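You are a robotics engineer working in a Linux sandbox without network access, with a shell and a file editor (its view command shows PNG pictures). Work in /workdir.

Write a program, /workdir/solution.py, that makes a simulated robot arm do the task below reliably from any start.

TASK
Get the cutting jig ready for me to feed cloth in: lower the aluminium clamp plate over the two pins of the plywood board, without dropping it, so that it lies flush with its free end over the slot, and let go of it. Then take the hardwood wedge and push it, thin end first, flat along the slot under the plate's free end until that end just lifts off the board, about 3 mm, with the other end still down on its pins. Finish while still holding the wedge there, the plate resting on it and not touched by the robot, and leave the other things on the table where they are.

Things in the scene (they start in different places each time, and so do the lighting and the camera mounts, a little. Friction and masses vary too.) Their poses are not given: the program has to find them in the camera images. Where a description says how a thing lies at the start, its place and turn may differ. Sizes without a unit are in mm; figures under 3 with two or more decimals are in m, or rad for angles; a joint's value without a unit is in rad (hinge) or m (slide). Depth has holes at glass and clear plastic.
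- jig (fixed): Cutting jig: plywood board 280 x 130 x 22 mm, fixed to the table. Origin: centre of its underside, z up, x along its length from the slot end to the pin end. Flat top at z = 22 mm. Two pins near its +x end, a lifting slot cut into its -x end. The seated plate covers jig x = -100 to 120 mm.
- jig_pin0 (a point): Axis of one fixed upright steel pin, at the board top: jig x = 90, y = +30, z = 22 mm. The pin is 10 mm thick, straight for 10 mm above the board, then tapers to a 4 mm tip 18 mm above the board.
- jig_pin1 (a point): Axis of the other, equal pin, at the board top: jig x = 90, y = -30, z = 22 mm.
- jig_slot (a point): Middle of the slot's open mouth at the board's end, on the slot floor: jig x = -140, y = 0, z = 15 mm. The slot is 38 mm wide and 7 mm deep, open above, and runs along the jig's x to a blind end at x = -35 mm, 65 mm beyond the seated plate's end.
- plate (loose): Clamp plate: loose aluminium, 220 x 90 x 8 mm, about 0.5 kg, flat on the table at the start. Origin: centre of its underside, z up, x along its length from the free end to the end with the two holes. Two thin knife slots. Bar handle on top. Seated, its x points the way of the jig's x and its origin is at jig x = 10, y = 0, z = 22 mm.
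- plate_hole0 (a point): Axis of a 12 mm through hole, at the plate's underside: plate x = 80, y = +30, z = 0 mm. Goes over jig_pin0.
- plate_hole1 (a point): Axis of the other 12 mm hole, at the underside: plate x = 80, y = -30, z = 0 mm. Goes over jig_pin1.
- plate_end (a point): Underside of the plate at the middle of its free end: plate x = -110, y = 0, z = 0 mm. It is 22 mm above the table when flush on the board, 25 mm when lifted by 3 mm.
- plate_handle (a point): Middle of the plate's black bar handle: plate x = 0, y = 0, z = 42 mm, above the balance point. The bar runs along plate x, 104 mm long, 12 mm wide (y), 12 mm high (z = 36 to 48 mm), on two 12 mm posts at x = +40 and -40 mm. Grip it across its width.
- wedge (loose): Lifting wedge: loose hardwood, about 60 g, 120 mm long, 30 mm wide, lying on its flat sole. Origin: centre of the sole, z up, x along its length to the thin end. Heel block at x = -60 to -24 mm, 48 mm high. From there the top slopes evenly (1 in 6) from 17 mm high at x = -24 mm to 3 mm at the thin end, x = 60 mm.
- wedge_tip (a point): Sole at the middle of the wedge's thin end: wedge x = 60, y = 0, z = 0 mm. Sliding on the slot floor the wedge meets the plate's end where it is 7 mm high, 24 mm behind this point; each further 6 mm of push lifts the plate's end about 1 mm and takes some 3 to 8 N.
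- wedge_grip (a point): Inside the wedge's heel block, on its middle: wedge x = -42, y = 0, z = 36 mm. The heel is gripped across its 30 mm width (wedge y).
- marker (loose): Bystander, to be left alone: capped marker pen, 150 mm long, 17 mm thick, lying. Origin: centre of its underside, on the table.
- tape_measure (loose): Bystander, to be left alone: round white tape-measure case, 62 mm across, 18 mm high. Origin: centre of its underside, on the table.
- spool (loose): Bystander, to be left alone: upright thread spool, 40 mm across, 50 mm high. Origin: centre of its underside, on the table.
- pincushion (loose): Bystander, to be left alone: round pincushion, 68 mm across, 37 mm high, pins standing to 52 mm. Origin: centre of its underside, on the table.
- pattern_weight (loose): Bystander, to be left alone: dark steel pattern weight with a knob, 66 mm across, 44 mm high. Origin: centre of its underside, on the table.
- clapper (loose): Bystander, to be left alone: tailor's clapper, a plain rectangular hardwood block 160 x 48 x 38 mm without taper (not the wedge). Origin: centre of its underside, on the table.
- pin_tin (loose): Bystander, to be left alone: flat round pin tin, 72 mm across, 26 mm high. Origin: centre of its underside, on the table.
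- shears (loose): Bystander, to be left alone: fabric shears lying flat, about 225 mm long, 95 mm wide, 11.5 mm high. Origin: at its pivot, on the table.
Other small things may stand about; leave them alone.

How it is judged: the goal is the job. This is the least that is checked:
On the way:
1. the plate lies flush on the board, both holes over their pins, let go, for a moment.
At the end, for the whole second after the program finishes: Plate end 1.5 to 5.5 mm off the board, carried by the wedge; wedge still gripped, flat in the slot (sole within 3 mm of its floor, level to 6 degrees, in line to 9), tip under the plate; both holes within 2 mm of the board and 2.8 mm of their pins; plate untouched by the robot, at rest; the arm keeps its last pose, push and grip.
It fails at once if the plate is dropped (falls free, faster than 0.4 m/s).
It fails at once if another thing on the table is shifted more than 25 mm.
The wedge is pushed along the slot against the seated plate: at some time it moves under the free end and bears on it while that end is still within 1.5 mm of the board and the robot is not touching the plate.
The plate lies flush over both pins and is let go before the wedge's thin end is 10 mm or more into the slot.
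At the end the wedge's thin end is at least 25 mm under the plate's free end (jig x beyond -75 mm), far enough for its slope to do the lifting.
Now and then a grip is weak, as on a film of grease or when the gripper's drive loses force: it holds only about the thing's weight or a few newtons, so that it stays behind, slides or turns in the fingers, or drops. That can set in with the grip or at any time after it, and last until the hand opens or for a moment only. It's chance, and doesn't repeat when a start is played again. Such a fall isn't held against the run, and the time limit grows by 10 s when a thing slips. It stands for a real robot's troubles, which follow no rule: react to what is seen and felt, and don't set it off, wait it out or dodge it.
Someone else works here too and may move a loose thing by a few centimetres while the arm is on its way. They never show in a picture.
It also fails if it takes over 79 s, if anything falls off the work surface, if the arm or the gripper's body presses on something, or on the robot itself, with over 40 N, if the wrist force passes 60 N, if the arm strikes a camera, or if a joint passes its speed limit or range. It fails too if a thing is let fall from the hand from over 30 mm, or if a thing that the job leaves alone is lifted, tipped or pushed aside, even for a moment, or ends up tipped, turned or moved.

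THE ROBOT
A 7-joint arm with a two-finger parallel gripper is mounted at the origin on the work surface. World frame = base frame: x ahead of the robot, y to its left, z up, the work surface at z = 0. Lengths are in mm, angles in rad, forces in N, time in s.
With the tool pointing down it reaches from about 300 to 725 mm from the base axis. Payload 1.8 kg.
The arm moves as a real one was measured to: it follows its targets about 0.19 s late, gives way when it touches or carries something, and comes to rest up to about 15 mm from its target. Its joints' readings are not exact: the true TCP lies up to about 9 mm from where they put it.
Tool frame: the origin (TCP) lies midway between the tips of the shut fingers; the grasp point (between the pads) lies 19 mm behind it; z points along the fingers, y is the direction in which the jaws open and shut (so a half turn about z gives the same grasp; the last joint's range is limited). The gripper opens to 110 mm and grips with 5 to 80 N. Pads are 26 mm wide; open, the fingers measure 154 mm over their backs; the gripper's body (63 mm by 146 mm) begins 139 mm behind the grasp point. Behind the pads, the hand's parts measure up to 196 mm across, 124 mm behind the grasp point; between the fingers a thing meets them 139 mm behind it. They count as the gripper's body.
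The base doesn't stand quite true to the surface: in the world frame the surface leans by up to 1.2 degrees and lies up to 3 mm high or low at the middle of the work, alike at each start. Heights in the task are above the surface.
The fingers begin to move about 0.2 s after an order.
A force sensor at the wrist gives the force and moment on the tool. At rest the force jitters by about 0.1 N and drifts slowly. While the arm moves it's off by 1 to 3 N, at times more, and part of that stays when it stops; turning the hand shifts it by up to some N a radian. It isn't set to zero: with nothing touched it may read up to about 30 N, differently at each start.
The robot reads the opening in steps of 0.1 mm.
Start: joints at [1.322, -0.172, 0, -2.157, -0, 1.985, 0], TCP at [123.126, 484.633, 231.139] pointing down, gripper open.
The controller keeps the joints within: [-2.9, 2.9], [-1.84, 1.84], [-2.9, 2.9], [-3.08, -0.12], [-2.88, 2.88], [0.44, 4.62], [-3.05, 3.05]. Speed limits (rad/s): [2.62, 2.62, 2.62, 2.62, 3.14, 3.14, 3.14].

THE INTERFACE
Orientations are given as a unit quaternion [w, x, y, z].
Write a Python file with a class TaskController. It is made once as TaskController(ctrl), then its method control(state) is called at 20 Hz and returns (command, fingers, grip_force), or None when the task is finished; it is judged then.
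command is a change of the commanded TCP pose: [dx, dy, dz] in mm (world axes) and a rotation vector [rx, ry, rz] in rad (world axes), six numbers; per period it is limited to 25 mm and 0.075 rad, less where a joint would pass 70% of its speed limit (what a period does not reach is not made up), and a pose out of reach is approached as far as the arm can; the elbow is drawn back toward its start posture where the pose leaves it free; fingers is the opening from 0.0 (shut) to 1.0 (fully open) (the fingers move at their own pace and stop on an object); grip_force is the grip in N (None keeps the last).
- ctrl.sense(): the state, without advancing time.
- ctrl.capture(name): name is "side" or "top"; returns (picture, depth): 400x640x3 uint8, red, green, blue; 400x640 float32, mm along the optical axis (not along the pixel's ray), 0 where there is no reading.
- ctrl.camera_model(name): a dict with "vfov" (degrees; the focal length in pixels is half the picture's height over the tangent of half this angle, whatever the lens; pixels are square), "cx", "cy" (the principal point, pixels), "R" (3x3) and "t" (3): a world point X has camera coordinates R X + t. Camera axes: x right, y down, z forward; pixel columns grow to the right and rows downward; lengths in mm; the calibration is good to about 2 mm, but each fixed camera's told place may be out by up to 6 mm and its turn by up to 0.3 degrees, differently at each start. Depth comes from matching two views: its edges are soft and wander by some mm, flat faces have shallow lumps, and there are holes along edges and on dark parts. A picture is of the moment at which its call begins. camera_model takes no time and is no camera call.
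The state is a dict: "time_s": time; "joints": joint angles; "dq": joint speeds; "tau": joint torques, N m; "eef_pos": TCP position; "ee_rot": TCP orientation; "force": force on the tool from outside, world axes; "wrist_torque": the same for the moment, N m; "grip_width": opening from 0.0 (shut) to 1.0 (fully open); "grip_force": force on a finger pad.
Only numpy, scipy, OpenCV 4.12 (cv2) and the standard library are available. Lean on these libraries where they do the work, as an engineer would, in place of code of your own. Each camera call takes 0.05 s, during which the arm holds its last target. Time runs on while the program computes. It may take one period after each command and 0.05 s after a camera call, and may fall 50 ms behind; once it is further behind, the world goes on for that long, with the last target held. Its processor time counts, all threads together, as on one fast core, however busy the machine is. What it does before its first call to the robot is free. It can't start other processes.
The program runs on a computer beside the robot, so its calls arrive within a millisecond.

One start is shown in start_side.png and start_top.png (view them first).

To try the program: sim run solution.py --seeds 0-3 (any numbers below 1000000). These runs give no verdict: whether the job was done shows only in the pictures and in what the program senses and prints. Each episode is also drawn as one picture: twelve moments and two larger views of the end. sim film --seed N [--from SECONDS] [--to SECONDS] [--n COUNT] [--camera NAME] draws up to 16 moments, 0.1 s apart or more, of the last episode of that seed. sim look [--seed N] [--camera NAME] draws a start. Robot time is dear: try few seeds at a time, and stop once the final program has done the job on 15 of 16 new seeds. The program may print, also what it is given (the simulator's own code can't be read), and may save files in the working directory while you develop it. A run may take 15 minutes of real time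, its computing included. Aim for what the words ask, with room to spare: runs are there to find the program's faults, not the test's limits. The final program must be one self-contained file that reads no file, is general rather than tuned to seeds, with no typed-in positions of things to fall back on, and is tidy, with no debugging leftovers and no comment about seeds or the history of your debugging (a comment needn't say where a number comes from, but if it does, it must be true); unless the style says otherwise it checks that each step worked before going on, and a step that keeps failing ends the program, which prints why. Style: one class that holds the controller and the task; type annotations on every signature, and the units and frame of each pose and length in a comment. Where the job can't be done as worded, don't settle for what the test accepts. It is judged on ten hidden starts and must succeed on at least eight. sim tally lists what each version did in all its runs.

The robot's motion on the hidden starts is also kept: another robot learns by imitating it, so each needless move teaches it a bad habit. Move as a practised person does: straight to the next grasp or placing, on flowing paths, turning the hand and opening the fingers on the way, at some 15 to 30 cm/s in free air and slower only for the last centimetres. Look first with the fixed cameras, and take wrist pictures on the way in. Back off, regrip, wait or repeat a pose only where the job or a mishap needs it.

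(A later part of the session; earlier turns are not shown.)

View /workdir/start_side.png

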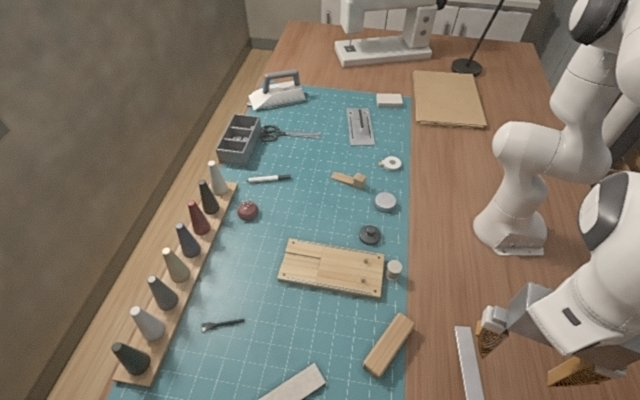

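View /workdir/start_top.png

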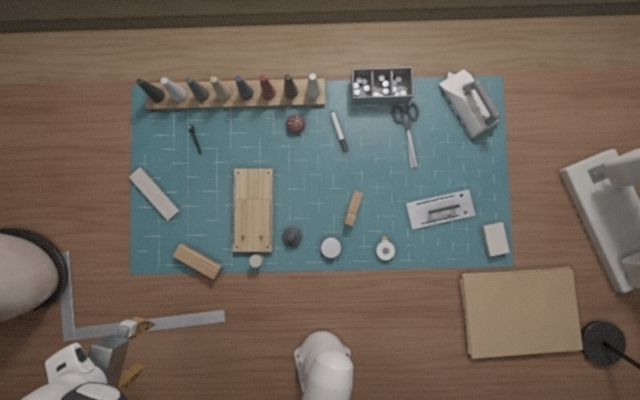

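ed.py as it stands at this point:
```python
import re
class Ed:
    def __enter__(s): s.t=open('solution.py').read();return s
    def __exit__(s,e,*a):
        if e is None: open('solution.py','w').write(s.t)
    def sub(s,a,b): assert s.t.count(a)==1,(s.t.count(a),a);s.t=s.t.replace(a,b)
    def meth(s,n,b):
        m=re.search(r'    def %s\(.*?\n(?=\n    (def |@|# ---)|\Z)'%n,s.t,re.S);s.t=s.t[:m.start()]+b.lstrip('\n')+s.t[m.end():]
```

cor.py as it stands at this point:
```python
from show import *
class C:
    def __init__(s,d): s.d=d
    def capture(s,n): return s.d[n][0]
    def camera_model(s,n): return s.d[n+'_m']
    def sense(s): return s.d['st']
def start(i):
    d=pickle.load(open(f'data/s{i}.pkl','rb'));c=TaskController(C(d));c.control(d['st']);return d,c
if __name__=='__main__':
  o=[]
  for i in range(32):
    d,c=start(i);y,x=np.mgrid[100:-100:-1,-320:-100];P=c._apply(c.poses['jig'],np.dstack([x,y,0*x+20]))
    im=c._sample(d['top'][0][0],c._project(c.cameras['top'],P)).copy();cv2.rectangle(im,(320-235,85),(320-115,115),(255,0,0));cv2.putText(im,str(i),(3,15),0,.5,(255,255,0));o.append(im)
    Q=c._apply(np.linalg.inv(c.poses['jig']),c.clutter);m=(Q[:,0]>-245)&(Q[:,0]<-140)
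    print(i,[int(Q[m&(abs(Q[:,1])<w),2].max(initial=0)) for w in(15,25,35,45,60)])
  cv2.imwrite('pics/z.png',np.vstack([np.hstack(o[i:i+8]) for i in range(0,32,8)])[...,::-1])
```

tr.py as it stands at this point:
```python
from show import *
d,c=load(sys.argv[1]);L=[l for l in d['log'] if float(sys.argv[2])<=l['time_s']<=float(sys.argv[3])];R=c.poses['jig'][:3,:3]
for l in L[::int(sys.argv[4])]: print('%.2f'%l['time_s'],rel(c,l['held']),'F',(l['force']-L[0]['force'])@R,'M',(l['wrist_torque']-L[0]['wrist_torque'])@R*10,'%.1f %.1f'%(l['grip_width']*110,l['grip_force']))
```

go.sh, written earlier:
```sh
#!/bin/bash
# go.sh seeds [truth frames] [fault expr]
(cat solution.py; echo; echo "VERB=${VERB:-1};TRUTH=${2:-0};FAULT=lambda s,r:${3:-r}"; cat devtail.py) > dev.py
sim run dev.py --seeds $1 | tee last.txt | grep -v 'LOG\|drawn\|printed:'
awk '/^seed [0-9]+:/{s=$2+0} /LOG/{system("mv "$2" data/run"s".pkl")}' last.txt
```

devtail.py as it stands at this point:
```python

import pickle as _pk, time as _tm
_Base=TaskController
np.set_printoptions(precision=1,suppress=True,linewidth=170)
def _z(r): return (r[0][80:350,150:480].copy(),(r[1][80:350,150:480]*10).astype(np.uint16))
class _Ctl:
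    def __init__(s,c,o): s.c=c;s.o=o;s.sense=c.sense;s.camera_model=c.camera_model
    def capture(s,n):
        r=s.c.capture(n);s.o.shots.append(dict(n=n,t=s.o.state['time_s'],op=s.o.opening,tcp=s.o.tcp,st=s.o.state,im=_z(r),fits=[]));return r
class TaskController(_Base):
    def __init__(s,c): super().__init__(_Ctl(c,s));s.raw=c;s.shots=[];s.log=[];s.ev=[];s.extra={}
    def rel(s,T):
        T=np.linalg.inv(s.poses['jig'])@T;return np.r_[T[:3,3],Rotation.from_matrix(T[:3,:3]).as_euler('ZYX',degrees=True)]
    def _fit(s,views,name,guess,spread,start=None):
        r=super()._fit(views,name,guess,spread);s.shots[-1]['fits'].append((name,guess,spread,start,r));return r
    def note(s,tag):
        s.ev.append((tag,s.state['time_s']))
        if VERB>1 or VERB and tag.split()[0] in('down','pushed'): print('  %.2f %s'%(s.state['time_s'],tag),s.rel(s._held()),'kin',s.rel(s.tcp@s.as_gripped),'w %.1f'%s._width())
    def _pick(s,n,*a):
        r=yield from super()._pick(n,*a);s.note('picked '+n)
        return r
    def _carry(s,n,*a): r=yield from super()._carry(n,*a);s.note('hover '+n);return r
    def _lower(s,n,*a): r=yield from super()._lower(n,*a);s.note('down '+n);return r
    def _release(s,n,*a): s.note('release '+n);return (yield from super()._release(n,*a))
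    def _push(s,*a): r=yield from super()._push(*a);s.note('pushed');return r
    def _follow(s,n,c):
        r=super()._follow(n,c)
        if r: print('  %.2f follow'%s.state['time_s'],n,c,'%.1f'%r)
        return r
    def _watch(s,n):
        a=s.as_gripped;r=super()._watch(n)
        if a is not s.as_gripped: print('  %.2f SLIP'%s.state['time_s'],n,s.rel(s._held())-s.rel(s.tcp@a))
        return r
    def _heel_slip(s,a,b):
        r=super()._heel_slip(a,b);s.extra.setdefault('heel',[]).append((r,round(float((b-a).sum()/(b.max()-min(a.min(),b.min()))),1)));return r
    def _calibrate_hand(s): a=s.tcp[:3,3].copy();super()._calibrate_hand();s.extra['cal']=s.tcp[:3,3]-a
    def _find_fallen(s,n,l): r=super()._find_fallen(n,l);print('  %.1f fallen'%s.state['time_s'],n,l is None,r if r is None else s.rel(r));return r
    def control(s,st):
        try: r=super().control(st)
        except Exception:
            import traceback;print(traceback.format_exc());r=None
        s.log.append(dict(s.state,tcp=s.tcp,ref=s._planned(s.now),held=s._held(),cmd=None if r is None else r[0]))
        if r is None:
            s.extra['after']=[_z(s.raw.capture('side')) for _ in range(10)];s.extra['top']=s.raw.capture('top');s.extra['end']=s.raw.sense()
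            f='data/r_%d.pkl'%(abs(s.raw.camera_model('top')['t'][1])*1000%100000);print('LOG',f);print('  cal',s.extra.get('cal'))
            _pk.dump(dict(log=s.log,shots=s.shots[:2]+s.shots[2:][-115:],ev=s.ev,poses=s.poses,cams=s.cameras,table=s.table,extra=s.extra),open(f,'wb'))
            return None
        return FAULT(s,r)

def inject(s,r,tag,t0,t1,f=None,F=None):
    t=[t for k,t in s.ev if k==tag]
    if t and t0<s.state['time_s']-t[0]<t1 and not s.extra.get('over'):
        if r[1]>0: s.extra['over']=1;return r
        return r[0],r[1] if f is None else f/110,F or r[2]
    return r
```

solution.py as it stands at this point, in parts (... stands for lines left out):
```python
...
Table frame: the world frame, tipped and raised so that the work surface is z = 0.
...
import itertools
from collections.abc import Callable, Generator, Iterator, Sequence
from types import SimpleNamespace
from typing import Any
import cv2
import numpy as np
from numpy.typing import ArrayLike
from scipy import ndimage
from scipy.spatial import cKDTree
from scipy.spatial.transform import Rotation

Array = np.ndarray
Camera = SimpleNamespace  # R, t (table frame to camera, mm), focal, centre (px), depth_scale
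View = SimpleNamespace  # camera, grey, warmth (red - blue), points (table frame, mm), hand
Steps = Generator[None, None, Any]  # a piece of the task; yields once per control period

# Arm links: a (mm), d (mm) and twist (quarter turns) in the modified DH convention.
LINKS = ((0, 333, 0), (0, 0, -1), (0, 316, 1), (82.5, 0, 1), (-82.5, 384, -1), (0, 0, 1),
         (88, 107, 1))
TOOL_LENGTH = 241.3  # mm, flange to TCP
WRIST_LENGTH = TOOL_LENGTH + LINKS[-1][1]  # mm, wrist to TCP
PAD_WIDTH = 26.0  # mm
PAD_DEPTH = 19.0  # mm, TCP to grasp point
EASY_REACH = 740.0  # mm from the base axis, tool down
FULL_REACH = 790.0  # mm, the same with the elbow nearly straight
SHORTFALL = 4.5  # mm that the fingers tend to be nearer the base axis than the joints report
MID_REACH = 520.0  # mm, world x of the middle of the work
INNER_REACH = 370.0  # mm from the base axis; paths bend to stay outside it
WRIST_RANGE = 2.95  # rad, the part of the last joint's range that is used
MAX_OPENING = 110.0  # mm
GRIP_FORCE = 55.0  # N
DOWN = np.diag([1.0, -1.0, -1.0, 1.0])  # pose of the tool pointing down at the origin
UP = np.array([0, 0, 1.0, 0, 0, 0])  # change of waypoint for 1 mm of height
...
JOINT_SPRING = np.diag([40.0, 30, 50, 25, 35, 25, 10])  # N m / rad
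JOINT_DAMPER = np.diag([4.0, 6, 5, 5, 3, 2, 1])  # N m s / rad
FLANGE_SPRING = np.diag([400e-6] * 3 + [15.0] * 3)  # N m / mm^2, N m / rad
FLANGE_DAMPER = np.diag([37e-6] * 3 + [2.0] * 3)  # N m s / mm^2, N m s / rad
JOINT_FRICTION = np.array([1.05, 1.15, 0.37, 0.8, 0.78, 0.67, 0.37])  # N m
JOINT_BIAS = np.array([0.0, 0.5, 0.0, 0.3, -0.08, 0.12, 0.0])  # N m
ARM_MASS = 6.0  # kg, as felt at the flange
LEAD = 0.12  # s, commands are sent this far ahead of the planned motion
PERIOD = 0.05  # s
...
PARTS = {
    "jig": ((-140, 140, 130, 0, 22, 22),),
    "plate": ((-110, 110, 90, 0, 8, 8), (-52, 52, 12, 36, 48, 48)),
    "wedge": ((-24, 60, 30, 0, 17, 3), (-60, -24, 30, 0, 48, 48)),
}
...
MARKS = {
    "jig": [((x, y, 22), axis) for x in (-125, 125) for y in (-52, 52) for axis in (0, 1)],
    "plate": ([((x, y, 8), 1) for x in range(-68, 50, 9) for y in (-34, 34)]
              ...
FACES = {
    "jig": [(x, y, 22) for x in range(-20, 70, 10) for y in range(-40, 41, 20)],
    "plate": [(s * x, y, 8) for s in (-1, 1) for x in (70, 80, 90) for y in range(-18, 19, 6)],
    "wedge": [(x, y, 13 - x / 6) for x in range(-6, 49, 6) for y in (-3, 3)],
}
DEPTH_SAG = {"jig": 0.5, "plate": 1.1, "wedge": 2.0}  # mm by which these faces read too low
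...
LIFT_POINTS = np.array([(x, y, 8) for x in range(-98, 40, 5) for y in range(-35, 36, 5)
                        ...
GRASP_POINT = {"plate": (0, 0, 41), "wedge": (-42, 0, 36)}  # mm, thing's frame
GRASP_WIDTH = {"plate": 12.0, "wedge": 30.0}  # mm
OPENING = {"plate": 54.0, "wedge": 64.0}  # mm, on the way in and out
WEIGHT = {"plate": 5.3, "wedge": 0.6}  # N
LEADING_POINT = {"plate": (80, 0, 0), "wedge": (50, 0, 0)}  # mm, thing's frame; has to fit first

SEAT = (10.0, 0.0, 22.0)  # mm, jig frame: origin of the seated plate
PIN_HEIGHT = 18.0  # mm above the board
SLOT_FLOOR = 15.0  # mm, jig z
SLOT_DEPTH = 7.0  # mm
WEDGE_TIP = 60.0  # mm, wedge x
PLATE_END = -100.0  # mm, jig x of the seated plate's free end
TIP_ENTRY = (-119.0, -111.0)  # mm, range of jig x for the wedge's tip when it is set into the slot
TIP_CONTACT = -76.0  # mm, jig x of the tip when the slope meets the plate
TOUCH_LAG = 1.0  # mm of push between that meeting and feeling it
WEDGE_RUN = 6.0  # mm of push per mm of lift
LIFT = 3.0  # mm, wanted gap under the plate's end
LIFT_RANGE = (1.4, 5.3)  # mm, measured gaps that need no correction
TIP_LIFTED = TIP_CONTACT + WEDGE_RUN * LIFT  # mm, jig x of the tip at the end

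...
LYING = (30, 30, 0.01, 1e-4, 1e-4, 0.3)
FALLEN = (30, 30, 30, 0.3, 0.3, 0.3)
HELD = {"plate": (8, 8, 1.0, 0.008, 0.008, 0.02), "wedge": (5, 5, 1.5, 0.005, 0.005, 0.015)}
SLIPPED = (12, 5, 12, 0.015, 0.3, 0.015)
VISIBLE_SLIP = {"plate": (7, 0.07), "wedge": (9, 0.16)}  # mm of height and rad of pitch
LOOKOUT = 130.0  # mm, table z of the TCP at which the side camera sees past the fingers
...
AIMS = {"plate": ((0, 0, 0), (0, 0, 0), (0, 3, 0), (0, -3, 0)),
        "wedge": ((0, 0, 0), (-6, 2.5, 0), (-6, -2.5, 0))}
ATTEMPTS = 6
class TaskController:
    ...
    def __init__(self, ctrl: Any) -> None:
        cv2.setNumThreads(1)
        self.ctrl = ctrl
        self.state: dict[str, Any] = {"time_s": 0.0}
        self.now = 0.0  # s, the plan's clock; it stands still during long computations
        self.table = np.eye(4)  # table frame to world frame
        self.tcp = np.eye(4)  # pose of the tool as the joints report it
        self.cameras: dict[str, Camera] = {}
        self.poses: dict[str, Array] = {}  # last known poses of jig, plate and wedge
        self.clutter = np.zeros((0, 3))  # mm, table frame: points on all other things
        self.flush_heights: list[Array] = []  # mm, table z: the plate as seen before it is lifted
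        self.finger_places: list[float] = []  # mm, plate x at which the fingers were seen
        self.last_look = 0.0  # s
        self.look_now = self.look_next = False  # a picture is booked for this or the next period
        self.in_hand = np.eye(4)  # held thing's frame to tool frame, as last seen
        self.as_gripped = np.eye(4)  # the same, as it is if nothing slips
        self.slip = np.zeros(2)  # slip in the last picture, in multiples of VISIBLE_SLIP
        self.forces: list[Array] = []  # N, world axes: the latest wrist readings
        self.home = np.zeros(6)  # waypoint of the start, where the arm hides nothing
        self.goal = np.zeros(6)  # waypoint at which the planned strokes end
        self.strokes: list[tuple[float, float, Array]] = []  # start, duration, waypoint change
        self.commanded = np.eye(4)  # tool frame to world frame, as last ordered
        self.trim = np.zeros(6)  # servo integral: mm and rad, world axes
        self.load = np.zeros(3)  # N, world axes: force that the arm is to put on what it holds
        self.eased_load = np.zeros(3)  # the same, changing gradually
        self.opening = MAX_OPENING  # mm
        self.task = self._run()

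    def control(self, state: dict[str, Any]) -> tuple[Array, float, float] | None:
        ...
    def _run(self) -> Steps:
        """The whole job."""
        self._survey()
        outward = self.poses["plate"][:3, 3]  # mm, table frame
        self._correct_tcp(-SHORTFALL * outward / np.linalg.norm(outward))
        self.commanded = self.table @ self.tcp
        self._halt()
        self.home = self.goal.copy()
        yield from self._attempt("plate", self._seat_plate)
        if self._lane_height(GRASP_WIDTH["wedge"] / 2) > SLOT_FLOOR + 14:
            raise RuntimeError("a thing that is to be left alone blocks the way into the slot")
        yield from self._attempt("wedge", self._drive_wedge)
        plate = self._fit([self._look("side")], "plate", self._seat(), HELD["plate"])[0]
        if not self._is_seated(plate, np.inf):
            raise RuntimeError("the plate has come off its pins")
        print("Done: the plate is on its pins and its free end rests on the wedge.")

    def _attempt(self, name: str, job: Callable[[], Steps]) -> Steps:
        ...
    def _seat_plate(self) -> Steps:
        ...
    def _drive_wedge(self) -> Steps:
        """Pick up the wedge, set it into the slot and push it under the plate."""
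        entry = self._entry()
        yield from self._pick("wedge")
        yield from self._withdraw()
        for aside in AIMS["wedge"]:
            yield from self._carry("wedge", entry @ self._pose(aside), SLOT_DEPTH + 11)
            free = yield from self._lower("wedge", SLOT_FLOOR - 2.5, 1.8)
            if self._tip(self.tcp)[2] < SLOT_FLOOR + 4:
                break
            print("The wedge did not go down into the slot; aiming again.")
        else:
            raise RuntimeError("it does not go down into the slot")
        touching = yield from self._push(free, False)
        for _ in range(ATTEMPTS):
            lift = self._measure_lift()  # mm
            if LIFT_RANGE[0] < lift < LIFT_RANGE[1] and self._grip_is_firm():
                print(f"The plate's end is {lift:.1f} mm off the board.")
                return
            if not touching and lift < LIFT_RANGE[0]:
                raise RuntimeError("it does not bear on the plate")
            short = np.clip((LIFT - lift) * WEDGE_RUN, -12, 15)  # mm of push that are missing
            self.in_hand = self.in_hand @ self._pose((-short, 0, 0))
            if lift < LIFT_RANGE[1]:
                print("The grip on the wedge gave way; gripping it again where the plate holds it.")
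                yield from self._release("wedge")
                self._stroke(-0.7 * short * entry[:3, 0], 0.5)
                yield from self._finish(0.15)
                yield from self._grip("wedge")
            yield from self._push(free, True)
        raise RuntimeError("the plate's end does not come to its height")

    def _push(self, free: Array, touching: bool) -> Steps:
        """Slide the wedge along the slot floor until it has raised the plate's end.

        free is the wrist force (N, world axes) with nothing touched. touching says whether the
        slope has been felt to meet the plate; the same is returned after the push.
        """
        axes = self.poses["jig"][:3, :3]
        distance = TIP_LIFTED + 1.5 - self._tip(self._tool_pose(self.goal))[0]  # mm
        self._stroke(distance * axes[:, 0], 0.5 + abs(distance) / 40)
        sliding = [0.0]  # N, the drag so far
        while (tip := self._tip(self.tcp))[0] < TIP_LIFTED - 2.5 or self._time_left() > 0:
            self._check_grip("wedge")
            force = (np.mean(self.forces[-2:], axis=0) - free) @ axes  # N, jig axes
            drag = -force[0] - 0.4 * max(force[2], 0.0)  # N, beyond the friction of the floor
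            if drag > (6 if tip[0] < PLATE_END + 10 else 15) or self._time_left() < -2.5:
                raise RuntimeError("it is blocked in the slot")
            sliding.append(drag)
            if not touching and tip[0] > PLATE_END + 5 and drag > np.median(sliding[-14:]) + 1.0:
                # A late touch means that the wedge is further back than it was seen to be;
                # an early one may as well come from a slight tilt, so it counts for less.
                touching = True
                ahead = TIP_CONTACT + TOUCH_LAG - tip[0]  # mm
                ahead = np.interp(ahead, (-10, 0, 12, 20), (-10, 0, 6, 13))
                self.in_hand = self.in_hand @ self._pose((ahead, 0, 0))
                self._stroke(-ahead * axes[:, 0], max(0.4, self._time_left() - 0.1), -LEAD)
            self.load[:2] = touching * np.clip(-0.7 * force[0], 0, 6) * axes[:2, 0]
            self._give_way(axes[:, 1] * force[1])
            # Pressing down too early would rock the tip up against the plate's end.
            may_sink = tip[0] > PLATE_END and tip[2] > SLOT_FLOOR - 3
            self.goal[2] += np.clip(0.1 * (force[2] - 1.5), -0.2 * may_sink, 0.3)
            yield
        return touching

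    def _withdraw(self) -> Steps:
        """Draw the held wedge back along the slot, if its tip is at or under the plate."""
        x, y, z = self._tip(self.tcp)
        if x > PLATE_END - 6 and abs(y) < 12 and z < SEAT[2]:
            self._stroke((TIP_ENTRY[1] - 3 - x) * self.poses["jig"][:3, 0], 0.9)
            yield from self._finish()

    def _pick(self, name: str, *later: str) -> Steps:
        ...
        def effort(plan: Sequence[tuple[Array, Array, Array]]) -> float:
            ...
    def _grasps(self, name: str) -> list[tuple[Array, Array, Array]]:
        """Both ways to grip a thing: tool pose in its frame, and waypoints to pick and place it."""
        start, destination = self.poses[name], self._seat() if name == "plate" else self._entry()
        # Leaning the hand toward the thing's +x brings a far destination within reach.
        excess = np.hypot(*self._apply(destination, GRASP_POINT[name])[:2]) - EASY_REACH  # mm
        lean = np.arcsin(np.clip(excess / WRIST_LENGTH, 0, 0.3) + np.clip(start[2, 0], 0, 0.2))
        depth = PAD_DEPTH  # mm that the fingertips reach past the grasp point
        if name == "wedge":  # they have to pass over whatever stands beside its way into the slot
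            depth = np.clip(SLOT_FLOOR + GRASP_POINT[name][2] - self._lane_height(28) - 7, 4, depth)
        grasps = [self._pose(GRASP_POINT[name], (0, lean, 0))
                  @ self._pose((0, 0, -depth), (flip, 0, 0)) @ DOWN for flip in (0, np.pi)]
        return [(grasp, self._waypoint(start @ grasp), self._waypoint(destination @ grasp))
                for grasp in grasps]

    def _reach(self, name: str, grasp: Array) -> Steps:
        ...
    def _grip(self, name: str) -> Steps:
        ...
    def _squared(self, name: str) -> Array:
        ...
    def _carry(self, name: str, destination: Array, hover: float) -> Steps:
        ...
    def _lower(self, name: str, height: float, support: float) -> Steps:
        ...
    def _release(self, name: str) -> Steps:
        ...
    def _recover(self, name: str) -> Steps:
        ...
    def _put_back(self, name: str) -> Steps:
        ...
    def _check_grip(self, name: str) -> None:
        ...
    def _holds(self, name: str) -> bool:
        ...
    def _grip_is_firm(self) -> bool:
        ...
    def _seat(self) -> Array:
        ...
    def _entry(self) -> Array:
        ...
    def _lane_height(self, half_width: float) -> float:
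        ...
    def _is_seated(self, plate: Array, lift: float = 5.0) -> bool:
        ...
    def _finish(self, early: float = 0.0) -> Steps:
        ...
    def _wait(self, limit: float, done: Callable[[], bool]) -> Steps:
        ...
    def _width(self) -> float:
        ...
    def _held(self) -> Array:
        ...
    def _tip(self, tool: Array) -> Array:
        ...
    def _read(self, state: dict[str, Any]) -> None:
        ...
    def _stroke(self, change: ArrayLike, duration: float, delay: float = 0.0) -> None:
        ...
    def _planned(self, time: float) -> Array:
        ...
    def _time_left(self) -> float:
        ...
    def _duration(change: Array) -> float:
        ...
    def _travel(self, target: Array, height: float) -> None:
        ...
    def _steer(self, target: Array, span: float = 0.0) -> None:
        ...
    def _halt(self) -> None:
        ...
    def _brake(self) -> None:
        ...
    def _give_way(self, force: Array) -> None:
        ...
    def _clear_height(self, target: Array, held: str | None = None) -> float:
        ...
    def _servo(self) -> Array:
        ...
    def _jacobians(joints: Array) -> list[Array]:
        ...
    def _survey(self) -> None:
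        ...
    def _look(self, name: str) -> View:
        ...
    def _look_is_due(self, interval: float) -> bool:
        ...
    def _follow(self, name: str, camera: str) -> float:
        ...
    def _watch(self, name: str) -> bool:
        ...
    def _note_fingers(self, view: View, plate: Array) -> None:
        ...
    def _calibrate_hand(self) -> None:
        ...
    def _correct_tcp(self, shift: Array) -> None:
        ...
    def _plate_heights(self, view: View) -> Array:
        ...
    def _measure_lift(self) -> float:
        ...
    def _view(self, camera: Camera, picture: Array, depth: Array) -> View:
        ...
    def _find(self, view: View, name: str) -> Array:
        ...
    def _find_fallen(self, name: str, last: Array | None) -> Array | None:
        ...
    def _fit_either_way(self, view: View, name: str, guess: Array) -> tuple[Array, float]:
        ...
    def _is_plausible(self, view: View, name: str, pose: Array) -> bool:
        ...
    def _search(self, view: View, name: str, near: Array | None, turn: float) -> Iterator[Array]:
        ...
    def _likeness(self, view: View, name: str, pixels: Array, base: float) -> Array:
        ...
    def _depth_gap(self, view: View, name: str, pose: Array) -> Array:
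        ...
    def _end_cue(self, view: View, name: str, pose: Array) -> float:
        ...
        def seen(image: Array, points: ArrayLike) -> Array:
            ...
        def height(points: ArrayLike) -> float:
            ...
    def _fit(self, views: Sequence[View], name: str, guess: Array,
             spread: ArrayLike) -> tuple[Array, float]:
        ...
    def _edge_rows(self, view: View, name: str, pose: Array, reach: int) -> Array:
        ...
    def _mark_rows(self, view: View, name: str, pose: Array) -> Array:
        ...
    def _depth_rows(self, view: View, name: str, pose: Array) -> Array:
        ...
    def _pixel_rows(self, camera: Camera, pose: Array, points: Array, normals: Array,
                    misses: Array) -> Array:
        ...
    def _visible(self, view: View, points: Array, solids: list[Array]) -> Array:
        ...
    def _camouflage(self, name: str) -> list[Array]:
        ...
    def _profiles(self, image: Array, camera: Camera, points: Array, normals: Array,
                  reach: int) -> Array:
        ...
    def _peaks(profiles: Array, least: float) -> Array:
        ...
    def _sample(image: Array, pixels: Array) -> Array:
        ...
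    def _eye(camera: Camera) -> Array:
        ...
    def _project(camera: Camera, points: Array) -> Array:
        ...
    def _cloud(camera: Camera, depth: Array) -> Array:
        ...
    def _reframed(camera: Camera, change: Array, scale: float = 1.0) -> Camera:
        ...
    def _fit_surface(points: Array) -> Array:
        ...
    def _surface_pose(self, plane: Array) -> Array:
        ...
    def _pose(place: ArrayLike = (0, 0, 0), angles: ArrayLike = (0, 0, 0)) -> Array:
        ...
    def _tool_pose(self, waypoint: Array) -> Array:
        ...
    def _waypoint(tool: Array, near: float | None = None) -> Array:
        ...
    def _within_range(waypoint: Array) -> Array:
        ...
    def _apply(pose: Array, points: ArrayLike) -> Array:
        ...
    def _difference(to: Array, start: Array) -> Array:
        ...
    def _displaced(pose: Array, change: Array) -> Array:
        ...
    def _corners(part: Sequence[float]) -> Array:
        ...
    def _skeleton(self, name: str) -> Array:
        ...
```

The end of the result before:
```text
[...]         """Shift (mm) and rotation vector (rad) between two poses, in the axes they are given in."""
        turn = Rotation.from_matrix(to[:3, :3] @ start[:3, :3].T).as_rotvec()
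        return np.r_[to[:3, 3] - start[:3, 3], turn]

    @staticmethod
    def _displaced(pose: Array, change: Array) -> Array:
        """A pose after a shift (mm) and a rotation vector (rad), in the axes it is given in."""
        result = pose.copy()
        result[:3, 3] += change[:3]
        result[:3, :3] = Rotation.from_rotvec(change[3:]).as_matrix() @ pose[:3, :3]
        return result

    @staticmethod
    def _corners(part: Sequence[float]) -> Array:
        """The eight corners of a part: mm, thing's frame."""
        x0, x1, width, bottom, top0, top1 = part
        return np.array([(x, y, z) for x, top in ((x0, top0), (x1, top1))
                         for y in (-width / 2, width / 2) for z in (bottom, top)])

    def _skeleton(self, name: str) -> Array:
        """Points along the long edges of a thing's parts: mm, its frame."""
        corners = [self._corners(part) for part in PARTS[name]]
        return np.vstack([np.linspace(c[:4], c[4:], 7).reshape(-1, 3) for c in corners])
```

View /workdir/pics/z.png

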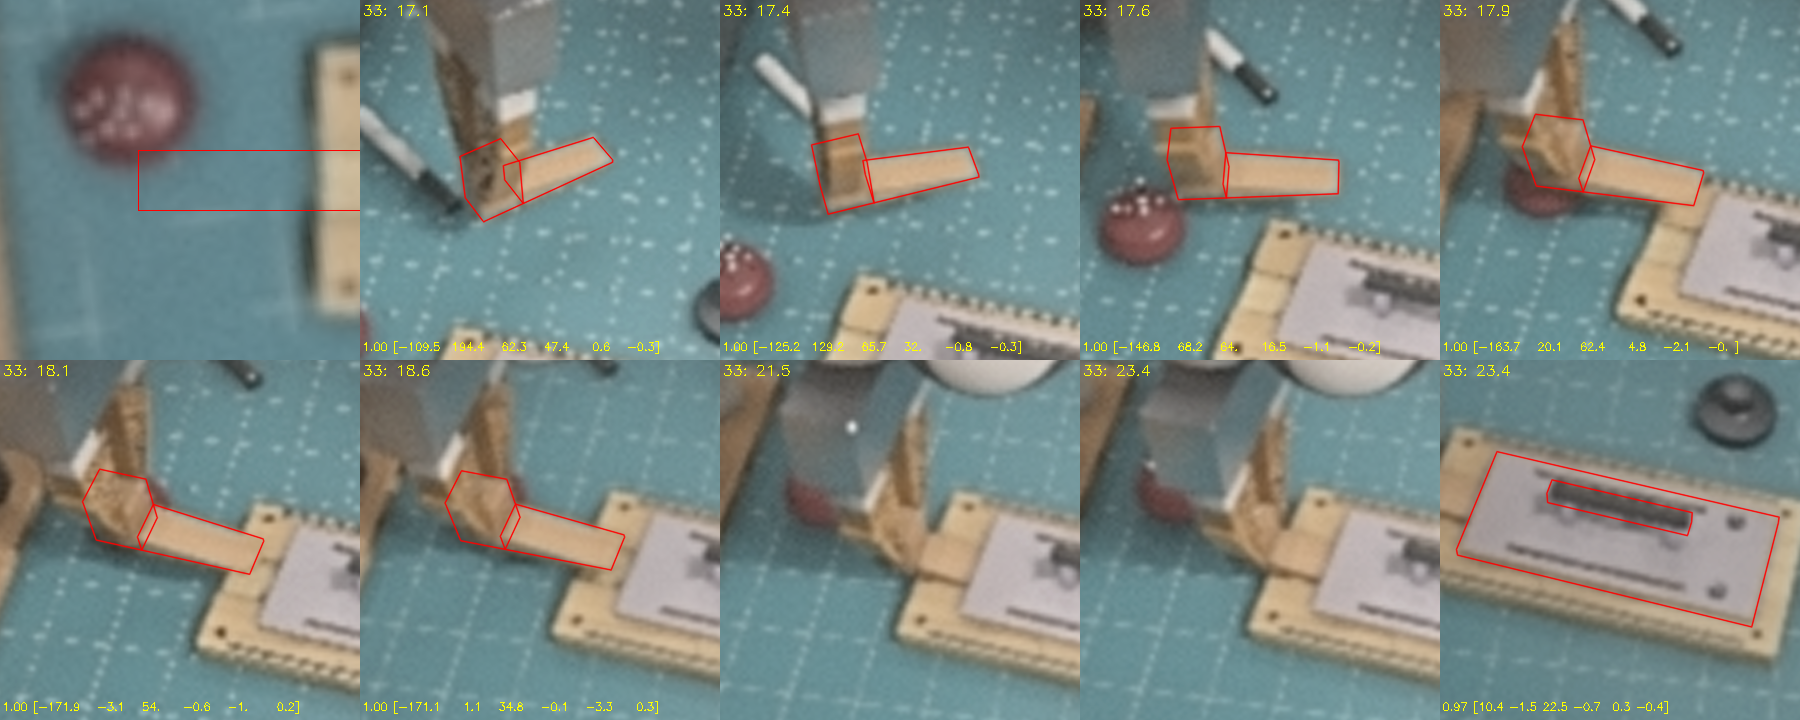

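```bash
cd /workdir && cp solution.py v19.py && python3 - <<'E'
from ed import Ed
with Ed() as e:
    e.sub('''Steps = Generator''','''Way = SimpleNamespace  # into the slot: tip (mm, jig x), yaw, pitch (rad), grip_depth, intrusion (mm)
Steps = Generator''')
    e.sub('''SLOT_DEPTH = 7.0  # mm
''','''SLOT_DEPTH = 7.0  # mm
SLOT_MOUTH = -140.0  # mm, jig x
SLOT_PLAY = 4.5  # mm of the slot's spare width that a skewed wedge may take up
''')
    e.sub('''TIP_ENTRY = (-119.0, -111.0)  # mm, range of jig x for the wedge's tip when it is set into the slot
''','''TIP_ENTRY = (-119.0, -111.0)  # mm, choices of jig x for the wedge's tip when it is set into the slot
''')
    e.sub('''        self.flush_heights: list''','''        self.way = Way()  # how the wedge gets past them into the slot
        self.flush_heights: list''')
    e.sub('''        self._survey()
''','''        self._survey()
        self.way = self._choose_way()
''')
    e.sub('''        if self._lane_height(GRASP_WIDTH["wedge"] / 2) > SLOT_FLOOR + 14:
''','''        if self.way.intrusion > 3:
''')
    e.sub('''        entry = self._entry()
        yield from self._pick("wedge")''','''        entry = self._on_way(self.way, self.way.tip)
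        yield from self._pick("wedge")''')
    e.sub('self._lower("wedge", SLOT_FLOOR - 2.5, 1.8)','self._lower("wedge", entry[2, 3] - 2.5, 1.8)')
    e.sub('''        touching = yield from self._push(free, False)
''','''        # A wedge that comes in tilted meets the plate at no definite place, so that is not felt for.
        touching = yield from self._push(free, self.way.pitch > 0)
''')
    e.sub('self._stroke(-0.7 * short * entry[:3, 0], 0.5)','self._stroke(-0.7 * short * self.poses["jig"][:3, 0], 0.5)')
    e.sub('''        distance = TIP_LIFTED + 1.5 - self._tip(self._tool_pose(self.goal))[0]  # mm
        self._stroke(distance * axes[:, 0], 0.5 + abs(distance) / 40)
''','''        self._slide(TIP_LIFTED + 1.5)
''')
    e.sub('''            self._stroke((TIP_ENTRY[1] - 3 - x) * self.poses["jig"][:3, 0], 0.9)
            yield from self._finish()
''','''            self._slide(self.way.tip)
            yield from self._finish()

    def _slide(self, end: float) -> None:
        """Plan to move the held wedge along its way until its tip is at jig x = end mm."""
        grasp = np.linalg.inv(self.in_hand)  # tool frame to wedge frame
        stops = [self._waypoint(self._on_way(self.way, tip) @ grasp, self.goal[3])
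                 for tip in np.linspace(self._tip(self._tool_pose(self.goal))[0], end, 16)]
        delay = 0.0  # s
        for leg in np.diff(stops, axis=0):
            span = np.linalg.norm(leg[:3]) / 40 + np.linalg.norm(leg[3:]) / 0.4  # s
            self._stroke(leg, span + 0.5, delay)
            delay += span
''')
    e.sub('''        start, destination = self.poses[name], self._seat() if name == "plate" else self._entry()
''','''        start, destination, depth = self.poses[name], self._seat(), PAD_DEPTH
        if name == "wedge":
            destination, depth = self._on_way(self.way, self.way.tip), self.way.grip_depth
''')
    e.sub('''        depth = PAD_DEPTH  # mm that the fingertips reach past the grasp point
        if name == "wedge":  # they have to pass over whatever stands beside its way into the slot
            depth = np.clip(SLOT_FLOOR + GRASP_POINT[name][2] - self._lane_height(28) - 7, 4, depth)
''','')
    e.meth('_entry','''
    def _choose_way(self) -> Way:
        """The plainest way into the slot that keeps the wedge and the fingers off other things.

        Where a thing stands behind the slot, the heel comes in raised or swung aside, or is
        gripped higher up. If no way has room to spare, the one with the most room is returned.
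        """
        ways = [Way(tip=tip, yaw=yaw, pitch=pitch, grip_depth=depth) for depth, pitch, yaw, tip in
                itertools.product((PAD_DEPTH, 5), (0, 0.12, 0.24), (0, 0.07, -0.07, 0.14, -0.14), TIP_ENTRY)]
        heel = self._apply(self.poses["jig"], (TIP_CONTACT - 2 * WEDGE_TIP, 0, 0))  # mm, table frame
        near = self.clutter[np.linalg.norm(self.clutter - heel, axis=1) < 100]
        for way in ways:
            x, y, z = np.vstack([self._apply(np.linalg.inv(self._on_way(way, tip)), near)
                                 for tip in np.linspace(way.tip, TIP_LIFTED, 10)]).T  # mm, wedge frame
            along, _, above = np.subtract((x, y, z), np.c_[list(GRASP_POINT["wedge"])])  # mm
            in_wedge = np.min([WEDGE_TIP + x, GRASP_WIDTH["wedge"] / 2 - abs(y), z], axis=0)
            in_fingers = np.min([PAD_WIDTH / 2 - abs(along), 24 - abs(y), above + way.grip_depth], axis=0)
            way.intrusion = np.maximum(in_wedge, in_fingers).max(initial=-np.inf)
            if way.intrusion < -6:
                return way
        return min(ways, key=lambda way: round(way.intrusion))
''')
    e.meth('_lane_height','''
    def _on_way(self, way: Way, tip: float) -> Array:
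        """Pose of the wedge on a way, with its tip on the slot floor at jig x = tip mm.

        It is flat by the time its slope meets the plate, and in line by the end of the push.
        """
        inside = max(tip - SLOT_MOUTH, 1.0)  # mm
        skew = np.clip(0.005 * (TIP_LIFTED - tip), 0, SLOT_PLAY / inside)  # rad, at most
        yaw, pitch = np.clip(way.yaw, -skew, skew), np.clip(0.015 * (TIP_CONTACT - tip), 0, way.pitch)
        return (self.poses["jig"] @ self._pose((tip, yaw * inside / 2, SLOT_FLOOR), (yaw, pitch, 0))
                @ self._pose((-WEDGE_TIP, 0, 0)))
''')
    e.sub('''            along, _, above = np.subtract((x, y, z), np.c_[list(GRASP_POINT["wedge"])])  # mm
''','''            along, above = x - GRASP_POINT["wedge"][0], z - GRASP_POINT["wedge"][2]  # mm
''')
E
python3 - <<'E'
from cor import *
import time
for i in range(32):
    d,c=start(i);t=time.process_time();w=c._choose_way()
    if w.intrusion>-25: print(i,w,time.process_time()-t)
E
sed -i "s/print('  cal',s.extra.get('cal'))/print('  cal',s.extra.get('cal'),np.array(list(vars(s.way).values()))*(1,100,100,1,1))/" devtail.py
./go.sh 32-33; sim tally | tail -2;python3 chk.py 32 33; python3 tr.py 32 17.5 30 3
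```

```text
1 namespace(tip=-119.0, yaw=0, pitch=0, grip_depth=19.0, intrusion=np.float64(-13.77029183002628)) 0.0016885509999999826
3 namespace(tip=-111.0, yaw=-0.14, pitch=0.12, grip_depth=19.0, intrusion=np.float64(-8.785229736207896)) 0.011212594000000298
9 namespace(tip=-119.0, yaw=0, pitch=0, grip_depth=19.0, intrusion=np.float64(-9.498298497840768)) 0.0017131199999997904
10 namespace(tip=-119.0, yaw=0, pitch=0, grip_depth=19.0, intrusion=np.float64(-19.045320670711135)) 0.0016301200000006233
15 namespace(tip=-119.0, yaw=-0.07, pitch=0.12, grip_depth=19.0, intrusion=np.float64(2.8048894349280786)) 0.03263433300000074
22 namespace(tip=-119.0, yaw=0, pitch=0, grip_depth=19.0, intrusion=np.float64(-17.82905570604771)) 0.0015672699999988993
23 namespace(tip=-119.0, yaw=0, pitch=0, grip_depth=19.0, intrusion=np.float64(-22.221872438405654)) 0.001716851000001185
30 namespace(tip=-111.0, yaw=0, pitch=0, grip_depth=19.0, intrusion=np.float64(-13.169706925832202)) 0.0024160610000016902
seed 32: ran (24.67 s, 0.52 s of it while the program computed)
  peaks (forces smoothed over 0.04 s; joint_speed as a share of its limit): {'wrist_N': 9.03, 'joint_speed': 0.37}
      10.27 down plate [ 9.2 -0.6 21.6  0.   0.1  0. ] kin [16.4  6.9 20.7  0.   0.3 -0.1] w 9.3
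      19.82 down wedge [-178.6   -7.1   20.1    8.1    6.9    0. ] kin [-177.4   -8.9   21.     8.2    6.9    0. ] w 28.5
      22.72 pushed [-117.1   -0.3   13.9    0.     0.1   -0. ] kin [-116.4   -2.2   14.9    0.1    0.    -0. ] w 27.3
    The plate's end is 2.8 mm off the board.
    Done: the plate is on its pins and its free end rests on the wedge.
      cal [-3.   8.2  0. ] [-119.    14.    12.    19.    -7.5]
seed 33: ran (25.87 s, 0.47 s of it while the program computed)
  peaks (forces smoothed over 0.04 s; joint_speed as a share of its limit): {'wrist_N': 8.0, 'joint_speed': 0.52}; upsets: ['plate was moved 18 mm at 3.5 s']
      3.77 follow plate side 18.7
      11.57 down plate [ 9.9 -0.6 21.6  0.2  0.1  0.1] kin [ 4.1 -2.6 22.1 -0.1  0.4  0.1] w 9.3
      19.43 down wedge [-170.9   -3.    21.2    4.     6.9    0. ] kin [-171.6   -2.2   20.3    4.     6.9    0. ] w 27.7
      22.02 pushed [-116.1    0.2   15.5   -0.    -0.    -0. ] kin [-116.7    1.    14.5   -0.    -0.    -0. ] w 29.6
    The grip on the wedge gave way; gripping it again where the plate holds it.
      23.93 pushed [-117.7    1.5   15.3   -0.7    0.1    0. ] kin [-117.7    1.5   15.3   -0.7    0.1    0. ] w 27.5
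    The plate's end is 2.2 mm off the board.
    Done: the plate is on its pins and its free end rests on the wedge.
      cal [-4.9 -2.2 -0. ] [-111.     7.    12.    19.    -6.3]
2 run
version 20, dev.py: 2 runs, on seeds 32-33; peak wrist force 9 N, highest fall 0 mm, largest shift of a thing to be left alone 0 mm
The program as it stands hasn't run.
32 t 22.7 lift 2.6 holes [90.  -2.1 20.8  0.1] grip 55 bystanders 9 max px [0. 1.] q7 1.85
33 t 23.9 lift 2.4 holes [90.4 -2.3 22.1 -0.1] grip 55 bystanders 6 max px [0. 1.] q7 2.71
17.52 [-134.9   23.7  101.8   -8.3    6.     0. ] F [0. 0. 0.] M [0. 0. 0.] 28.5 24.3
17.72 [-157.7    8.1  101.1    0.3    6.5    0.2] F [0.4 0.9 1. ] M [ 0.3  0.3 -0. ] 28.5 24.3
17.92 [-172.6   -2.3   98.2    5.9    6.7    0.3] F [-0.6  0.5  1.3] M [ 0.3  2.1 -0.1] 28.5 24.3
18.07 [-177.5   -6.    90.2    8.1    6.6    0.2] F [0.  1.  1.3] M [ 1.1  0.4 -0.3] 28.5 24.3
18.27 [-179.6   -8.1   73.3    8.3    6.9   -0.1] F [0.5 0.5 0.7] M [ 1.5 -0.2 -0.3] 28.5 24.3
18.47 [-178.3   -7.4   55.9    8.1    6.9   -0. ] F [0.5 0.8 0.4] M [ 1.6 -0.4 -0.3] 28.5 24.3
18.67 [-178.6   -6.8   43.1    7.9    6.9   -0. ] F [0.2 0.5 0.1] M [ 1.6 -0.6 -0.3] 28.5 24.3
18.82 [-178.8   -6.6   39.2    7.9    6.9   -0. ] F [0.1 1.  0.7] M [ 1.5 -0.2 -0.4] 28.5 24.3
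18.97 [-178.2   -6.9   38.4    8.     6.8   -0. ] F [0.2 0.8 0.8] M [ 1.4 -0.2 -0.3] 28.5 24.3
19.12 [-177.6   -7.2   36.4    8.1    6.8   -0. ] F [0.3 0.5 0.7] M [ 1.5 -0.4 -0.3] 28.5 24.3
19.27 [-177.6   -7.2   31.7    8.     6.8   -0. ] F [0.6 0.3 0.6] M [ 1.5 -0.4 -0.4] 28.5 24.3
19.42 [-177.8   -7.1   26.1    8.     6.8   -0. ] F [0.4 0.6 0.7] M [ 1.5 -0.4 -0.3] 28.5 24.3
19.57 [-178.3   -7.    21.8    8.     6.9   -0. ] F [0.4 0.6 1. ] M [ 1.5 -0.3 -0.3] 28.5 24.3
19.72 [-178.7   -7.1   20.3    8.     6.9   -0. ] F [0.6 1.  1. ] M [ 1.4 -0.3 -0.4] 28.5 24.3
19.87 [-178.5   -7.1   20.     8.1    6.9    0. ] F [0.4 0.8 1. ] M [ 1.4 -0.1 -0.4] 28.5 24.3
20.02 [-178.2   -7.    19.7    8.1    6.9    0. ] F [0.3 0.5 1.1] M [ 1.5  0.1 -0.4] 28.5 24.3
20.17 [-176.8   -7.    19.5    8.     6.9    0. ] F [0.5 0.7 1.2] M [ 1.5  0.2 -0.3] 28.5 24.3
20.32 [-173.3   -6.8   19.3    7.8    6.9   -0. ] F [0.2 0.6 1.5] M [ 1.4  0.1 -0.2] 28.5 24.3
20.47 [-168.5   -6.2   19.4    7.6    6.9    0. ] F [0.4 0.7 1.1] M [ 1.3 -0.1 -0.3] 28.5 24.3
20.62 [-162.5   -5.1   19.4    7.1    6.8    0. ] F [0.6 0.5 0.9] M [ 1.4 -0.6 -0.3] 28.5 24.3
20.77 [-158.    -4.2   19.5    6.4    6.9    0. ] F [1.  0.6 1.1] M [ 1.5 -0.3 -0.3] 28.5 24.3
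20.92 [-153.3   -3.5   19.4    5.7    6.8    0. ] F [0.3 1.  0.4] M [ 1.3 -0.3 -0.2] 28.5 24.3
21.07 [-148.    -2.9   18.9    5.1    6.6    0. ] F [0.6 0.3 1. ] M [ 1.3 -0.4 -0.2] 28.5 24.3
21.22 [-145.1   -2.6   18.3    4.7    6.3   -0. ] F [-0.2  0.4  1.2] M [ 1.3  2.5 -0.3] 28.5 24.3
21.37 [-142.7   -1.9   17.9    4.4    5.1   -0. ] F [-0.7  0.4  0.9] M [ 1.1  4.8 -0.3] 28.5 24.3
21.52 [-140.    -1.6   16.3    4.3    3.4   -0. ] F [-0.9  0.8  1.1] M [ 1.7  4.8 -0.2] 28.5 24.3
21.67 [-137.2   -1.5   13.6    4.1    1.9   -0. ] F [-0.4  0.4  3.2] M [ 1.7  5.1 -0. ] 28.5 24.3
21.82 [-136.3   -1.3   14.1    3.8    1.    -0. ] F [-0.7  0.8  2.6] M [ 1.7  7.4 -0. ] 28.6 24.3
21.97 [-134.4   -1.3   14.     3.2    0.6   -0. ] F [-1.6  0.6  3.3] M [ 1.9  9.1 -0.1] 28.6 24.3
22.12 [-130.1   -1.4   13.9    2.3    0.3   -0. ] F [-2.4  0.3  3.1] M [ 1.6 12.  -0.1] 27.3 55.0
22.27 [-124.3   -1.3   13.9    1.3    0.1    0. ] F [-2.   0.2  2.8] M [ 1.2 11.5 -0. ] 27.3 55.0
22.42 [-119.8   -0.9   14.     0.5    0.     0. ] F [-1.7  0.1  2.5] M [ 0.8 10.9 -0.1] 27.3 55.0
22.57 [-117.7   -0.5   13.9    0.1    0.1    0. ] F [-1.7 -0.1  2.4] M [ 0.4 10.9 -0. ] 27.3 55.0
22.77 [-117.1   -0.3   13.9    0.     0.1   -0. ] F [-1.9  0.   3.1] M [-0.  11.  -0.1] 27.3 55.0
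```

```bash
cd /workdir && python3 - <<'E'
from ed import Ed
with Ed() as e:
    e.sub('''            way.intrusion = np.maximum(in_wedge, in_fingers).max(initial=-np.inf)
            if way.intrusion < -6:
                return way
        return min(ways, key=lambda way: round(way.intrusion))
''','''            depths = np.maximum(in_wedge, in_fingers)  # mm; negative for points outside
            way.intrusion = depths.max(initial=-np.inf)
            if way.intrusion < -BERTH:
                return way
            crowding.append(np.sum(np.maximum(depths + BERTH, 0) ** 2))
        return ways[np.argmin(crowding)]
''')
    e.sub('''        for way in ways:
''','''        crowding = []
        for way in ways:
''')
    e.sub('''WEDGE_TIP = 60.0''','''BERTH = 6.0  # mm of room that the wedge and the fingers are to leave to other things
WEDGE_TIP = 60.0''')
E
./go.sh 15;./go.sh 3; sim tally | tail -2;python3 chk.py 15 3; python3 tr.py 15 17 30 3
```

```text
seed 15: ran (24.11 s, 0.56 s of it while the program computed)
  peaks (forces smoothed over 0.04 s; joint_speed as a share of its limit): {'wrist_N': 10.43, 'joint_speed': 0.53}
      11.01 down plate [ 8.4 -0.  21.5  0.   0.3  0. ] kin [10.3 -2.3 20.6  0.2  0.2 -0.1] w 9.3
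      18.91 down wedge [-177.1    6.5   27.1   -8.    13.7   -0.1] kin [-176.9    6.1   28.5   -8.    13.7   -0.1] w 27.7
      22.16 pushed [-116.4   -0.3   15.6    0.    -0.1   -0. ] kin [-116.6   -0.7   16.9    0.    -0.1    0. ] w 26.5
    The plate's end is 3.2 mm off the board.
    Done: the plate is on its pins and its free end rests on the wedge.
      cal [-3.2  0.4 -0. ] [-119.   -14.    24.     5.     2.2]
1 run
seed 3: ran (23.07 s, 0.52 s of it while the program computed)
  peaks (forces smoothed over 0.04 s; joint_speed as a share of its limit): {'wrist_N': 7.6, 'joint_speed': 0.5}; upsets: ['plate was moved 25 mm at 3.2 s']
      4.02 follow plate side 25.6
      9.32 down plate [10.9 -0.3 21.8  0.1 -0.1  0. ] kin [10.7 -1.1 24.3 -0.3  0.  -0.1] w 6.9
      18.07 down wedge [-178.3    0.3   27.8   -0.1   13.8    0. ] kin [-185.6   -0.6   28.1   -0.2   13.8   -0. ] w 27.2
      21.12 pushed [-118.3   -1.2   17.1   -0.     0.3   -0.1] kin [-125.3   -2.1   15.7   -0.2    0.3   -0.1] w 27.2
    The plate's end is 2.2 mm off the board.
    Done: the plate is on its pins and its free end rests on the wedge.
      cal [ 1.8 -2.   0. ] [-119.     0.    24.    19.   -12.4]
1 run
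version 21, dev.py: 2 runs, on seeds 3,15; peak wrist force 10 N, highest fall 0 mm, largest shift of a thing to be left alone 0 mm
The program as it stands hasn't run.
15 t 22.2 lift 3.2 holes [91.9 -2.1 21.4  0.1] grip 55 bystanders 8 max px [0.4 1. ] q7 2.71
3 t 21.1 lift 2.9 holes [91.2 -1.5 20.6  0.3] grip 55 bystanders 6 max px [0.2 0.9] q7 2.90
17.01 [-167.5   17.6  107.1  -11.9   13.2    0.4] F [0. 0. 0.] M [0. 0. 0.] 27.8 22.5
17.21 [-174.8    8.8   98.7   -8.1   13.6    0.3] F [ 0.5 -0.2 -1. ] M [-0.4 -0.6  0.1] 27.8 22.5
17.41 [-177.2    6.4   82.2   -7.8   13.7    0.1] F [ 0.5  0.5 -0.7] M [ 0.5 -0.9 -0.1] 27.8 22.5
17.56 [-176.8    6.6   68.4   -8.    13.7    0.1] F [ 0.5  0.5 -1.7] M [ 0.5 -1.4 -0.1] 27.8 22.5
17.76 [-176.9    6.6   53.6   -7.9   13.8    0.1] F [ 0.2  0.1 -1.6] M [ 0.5 -1.5 -0.1] 27.8 22.5
17.91 [-176.8    6.4   47.6   -7.9   13.8    0. ] F [ 0.2  0.1 -1.3] M [ 0.4 -1.3 -0.2] 27.8 22.5
18.06 [-176.6    6.9   45.4   -7.9   13.7    0.1] F [ 0.4  0.  -0.7] M [ 0.5 -1.4 -0.2] 27.8 22.5
18.21 [-176.5    6.8   43.1   -8.    13.7    0.1] F [ 0.2  0.1 -0.9] M [ 0.4 -1.3 -0.2] 27.8 22.5
18.36 [-176.5    6.8   38.7   -8.    13.8    0.1] F [ 0.   0.1 -0.9] M [ 0.4 -1.4 -0.1] 27.8 22.5
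18.51 [-176.4    6.5   33.3   -8.1   13.8    0. ] F [ 0.2  0.1 -1.2] M [ 0.3 -1.5 -0.1] 27.8 22.5
18.66 [-177.1    7.    29.    -8.1   13.8    0.1] F [ 0.3  0.1 -1. ] M [ 0.5 -1.1 -0.2] 27.8 22.5
18.81 [-177.3    6.5   27.2   -8.    13.8   -0. ] F [ 0.3 -0.2 -0.7] M [ 0.5 -1.  -0.1] 27.7 22.5
18.96 [-177.2    6.8   27.1   -8.    13.7   -0. ] F [ 0.3  0.2 -0.5] M [ 0.2 -1.3 -0.1] 27.7 22.5
19.11 [-177.     7.4   26.8   -8.    13.8    0.2] F [ 0.4  0.1 -1. ] M [ 0.9 -0.8 -0.2] 27.7 22.5
19.26 [-174.5    4.7   26.3   -8.3   13.6   -0.2] F [ 0.3 -0.  -1.2] M [-0.1 -1.1 -0. ] 27.7 22.5
19.41 [-172.4    6.6   26.5   -8.1   13.9    0.1] F [-0.1 -0.3 -1. ] M [ 0.8 -0.8 -0.2] 27.7 22.5
19.56 [-167.3    6.1   26.7   -7.4   13.9    0.2] F [ 0.4 -0.3 -1. ] M [ 0.2 -1.1  0. ] 27.7 22.5
19.71 [-161.1    5.4   26.6   -6.9   13.6   -0.1] F [ 0.4 -0.  -0.9] M [ 0.1 -1.9 -0. ] 27.7 22.5
19.86 [-157.2    5.5   26.7   -6.2   13.6   -0. ] F [ 0.5 -0.3 -1.2] M [ 0.5 -0.9 -0.1] 27.7 22.5
20.01 [-152.8    4.    26.    -5.7   13.1   -0.2] F [ 0.1  0.7 -0.8] M [ 1.2 -0.9 -0.2] 27.7 22.5
20.16 [-149.     3.9   24.9   -5.3   12.1   -0.1] F [-0.3  0.1 -0.9] M [ 1.3  2.  -0.1] 27.7 22.5
20.31 [-148.1    3.9   24.3   -5.    10.8   -0. ] F [-0.6 -0.3 -0.7] M [ 0.8  3.2 -0.1] 27.7 22.5
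20.46 [-146.5    3.9   21.9   -4.8    9.1    0.1] F [-0.8 -0.1 -0.9] M [ 1.3  5.2 -0.2] 27.7 22.5
20.61 [-144.5    3.7   19.3   -4.6    7.2    0.1] F [-1.2  0.2  0.1] M [ 1.5  6.  -0.1] 27.7 22.5
20.76 [-141.8    3.3   17.    -4.5    5.4    0.1] F [-0.8  0.3 -0.5] M [ 1.6  6.  -0.2] 27.7 22.5
20.91 [-139.9    3.2   16.4   -4.3    3.7    0.1] F [-0.3  0.6  1.1] M [ 3.1  5.7 -0.7] 27.8 22.5
21.06 [-138.7    3.5   16.7   -4.2    2.3    0.1] F [-0.6  0.9  1.7] M [ 4.1  6.2 -0.7] 27.8 22.5
21.21 [-137.5    3.4   16.7   -3.9    1.2   -0. ] F [-1.3  1.5  2.6] M [ 5.6  9.8 -1.1] 26.5 55.0
21.36 [-136.5    3.7   16.7   -3.4    0.8   -0. ] F [-2.3  2.1  4.2] M [ 7.6 14.5 -1.2] 26.5 55.0
21.51 [-132.5    2.6   16.9   -2.5    0.5   -0. ] F [-2.3  1.4  3.1] M [ 5.7 14.6 -0.6] 26.5 55.0
21.66 [-123.6   -0.4   16.5   -1.3   -0.    -0. ] F [-1.4  0.5  1. ] M [ 3.4 12.6  0.1] 26.5 55.0
21.81 [-118.9   -1.    16.    -0.4   -0.1    0. ] F [-1.1 -0.   0.7] M [ 2.  11.6 -0.5] 26.5 55.0
21.96 [-118.1   -0.8   15.8   -0.     0.    -0. ] F [-1.1 -0.5  0.2] M [ 0.1 11.8 -0.7] 26.5 55.0
22.11 [-116.7   -0.3   15.6    0.1   -0.1    0. ] F [-1.5  0.2  0.2] M [ 1.2 11.7 -0.6] 26.5 55.0
```

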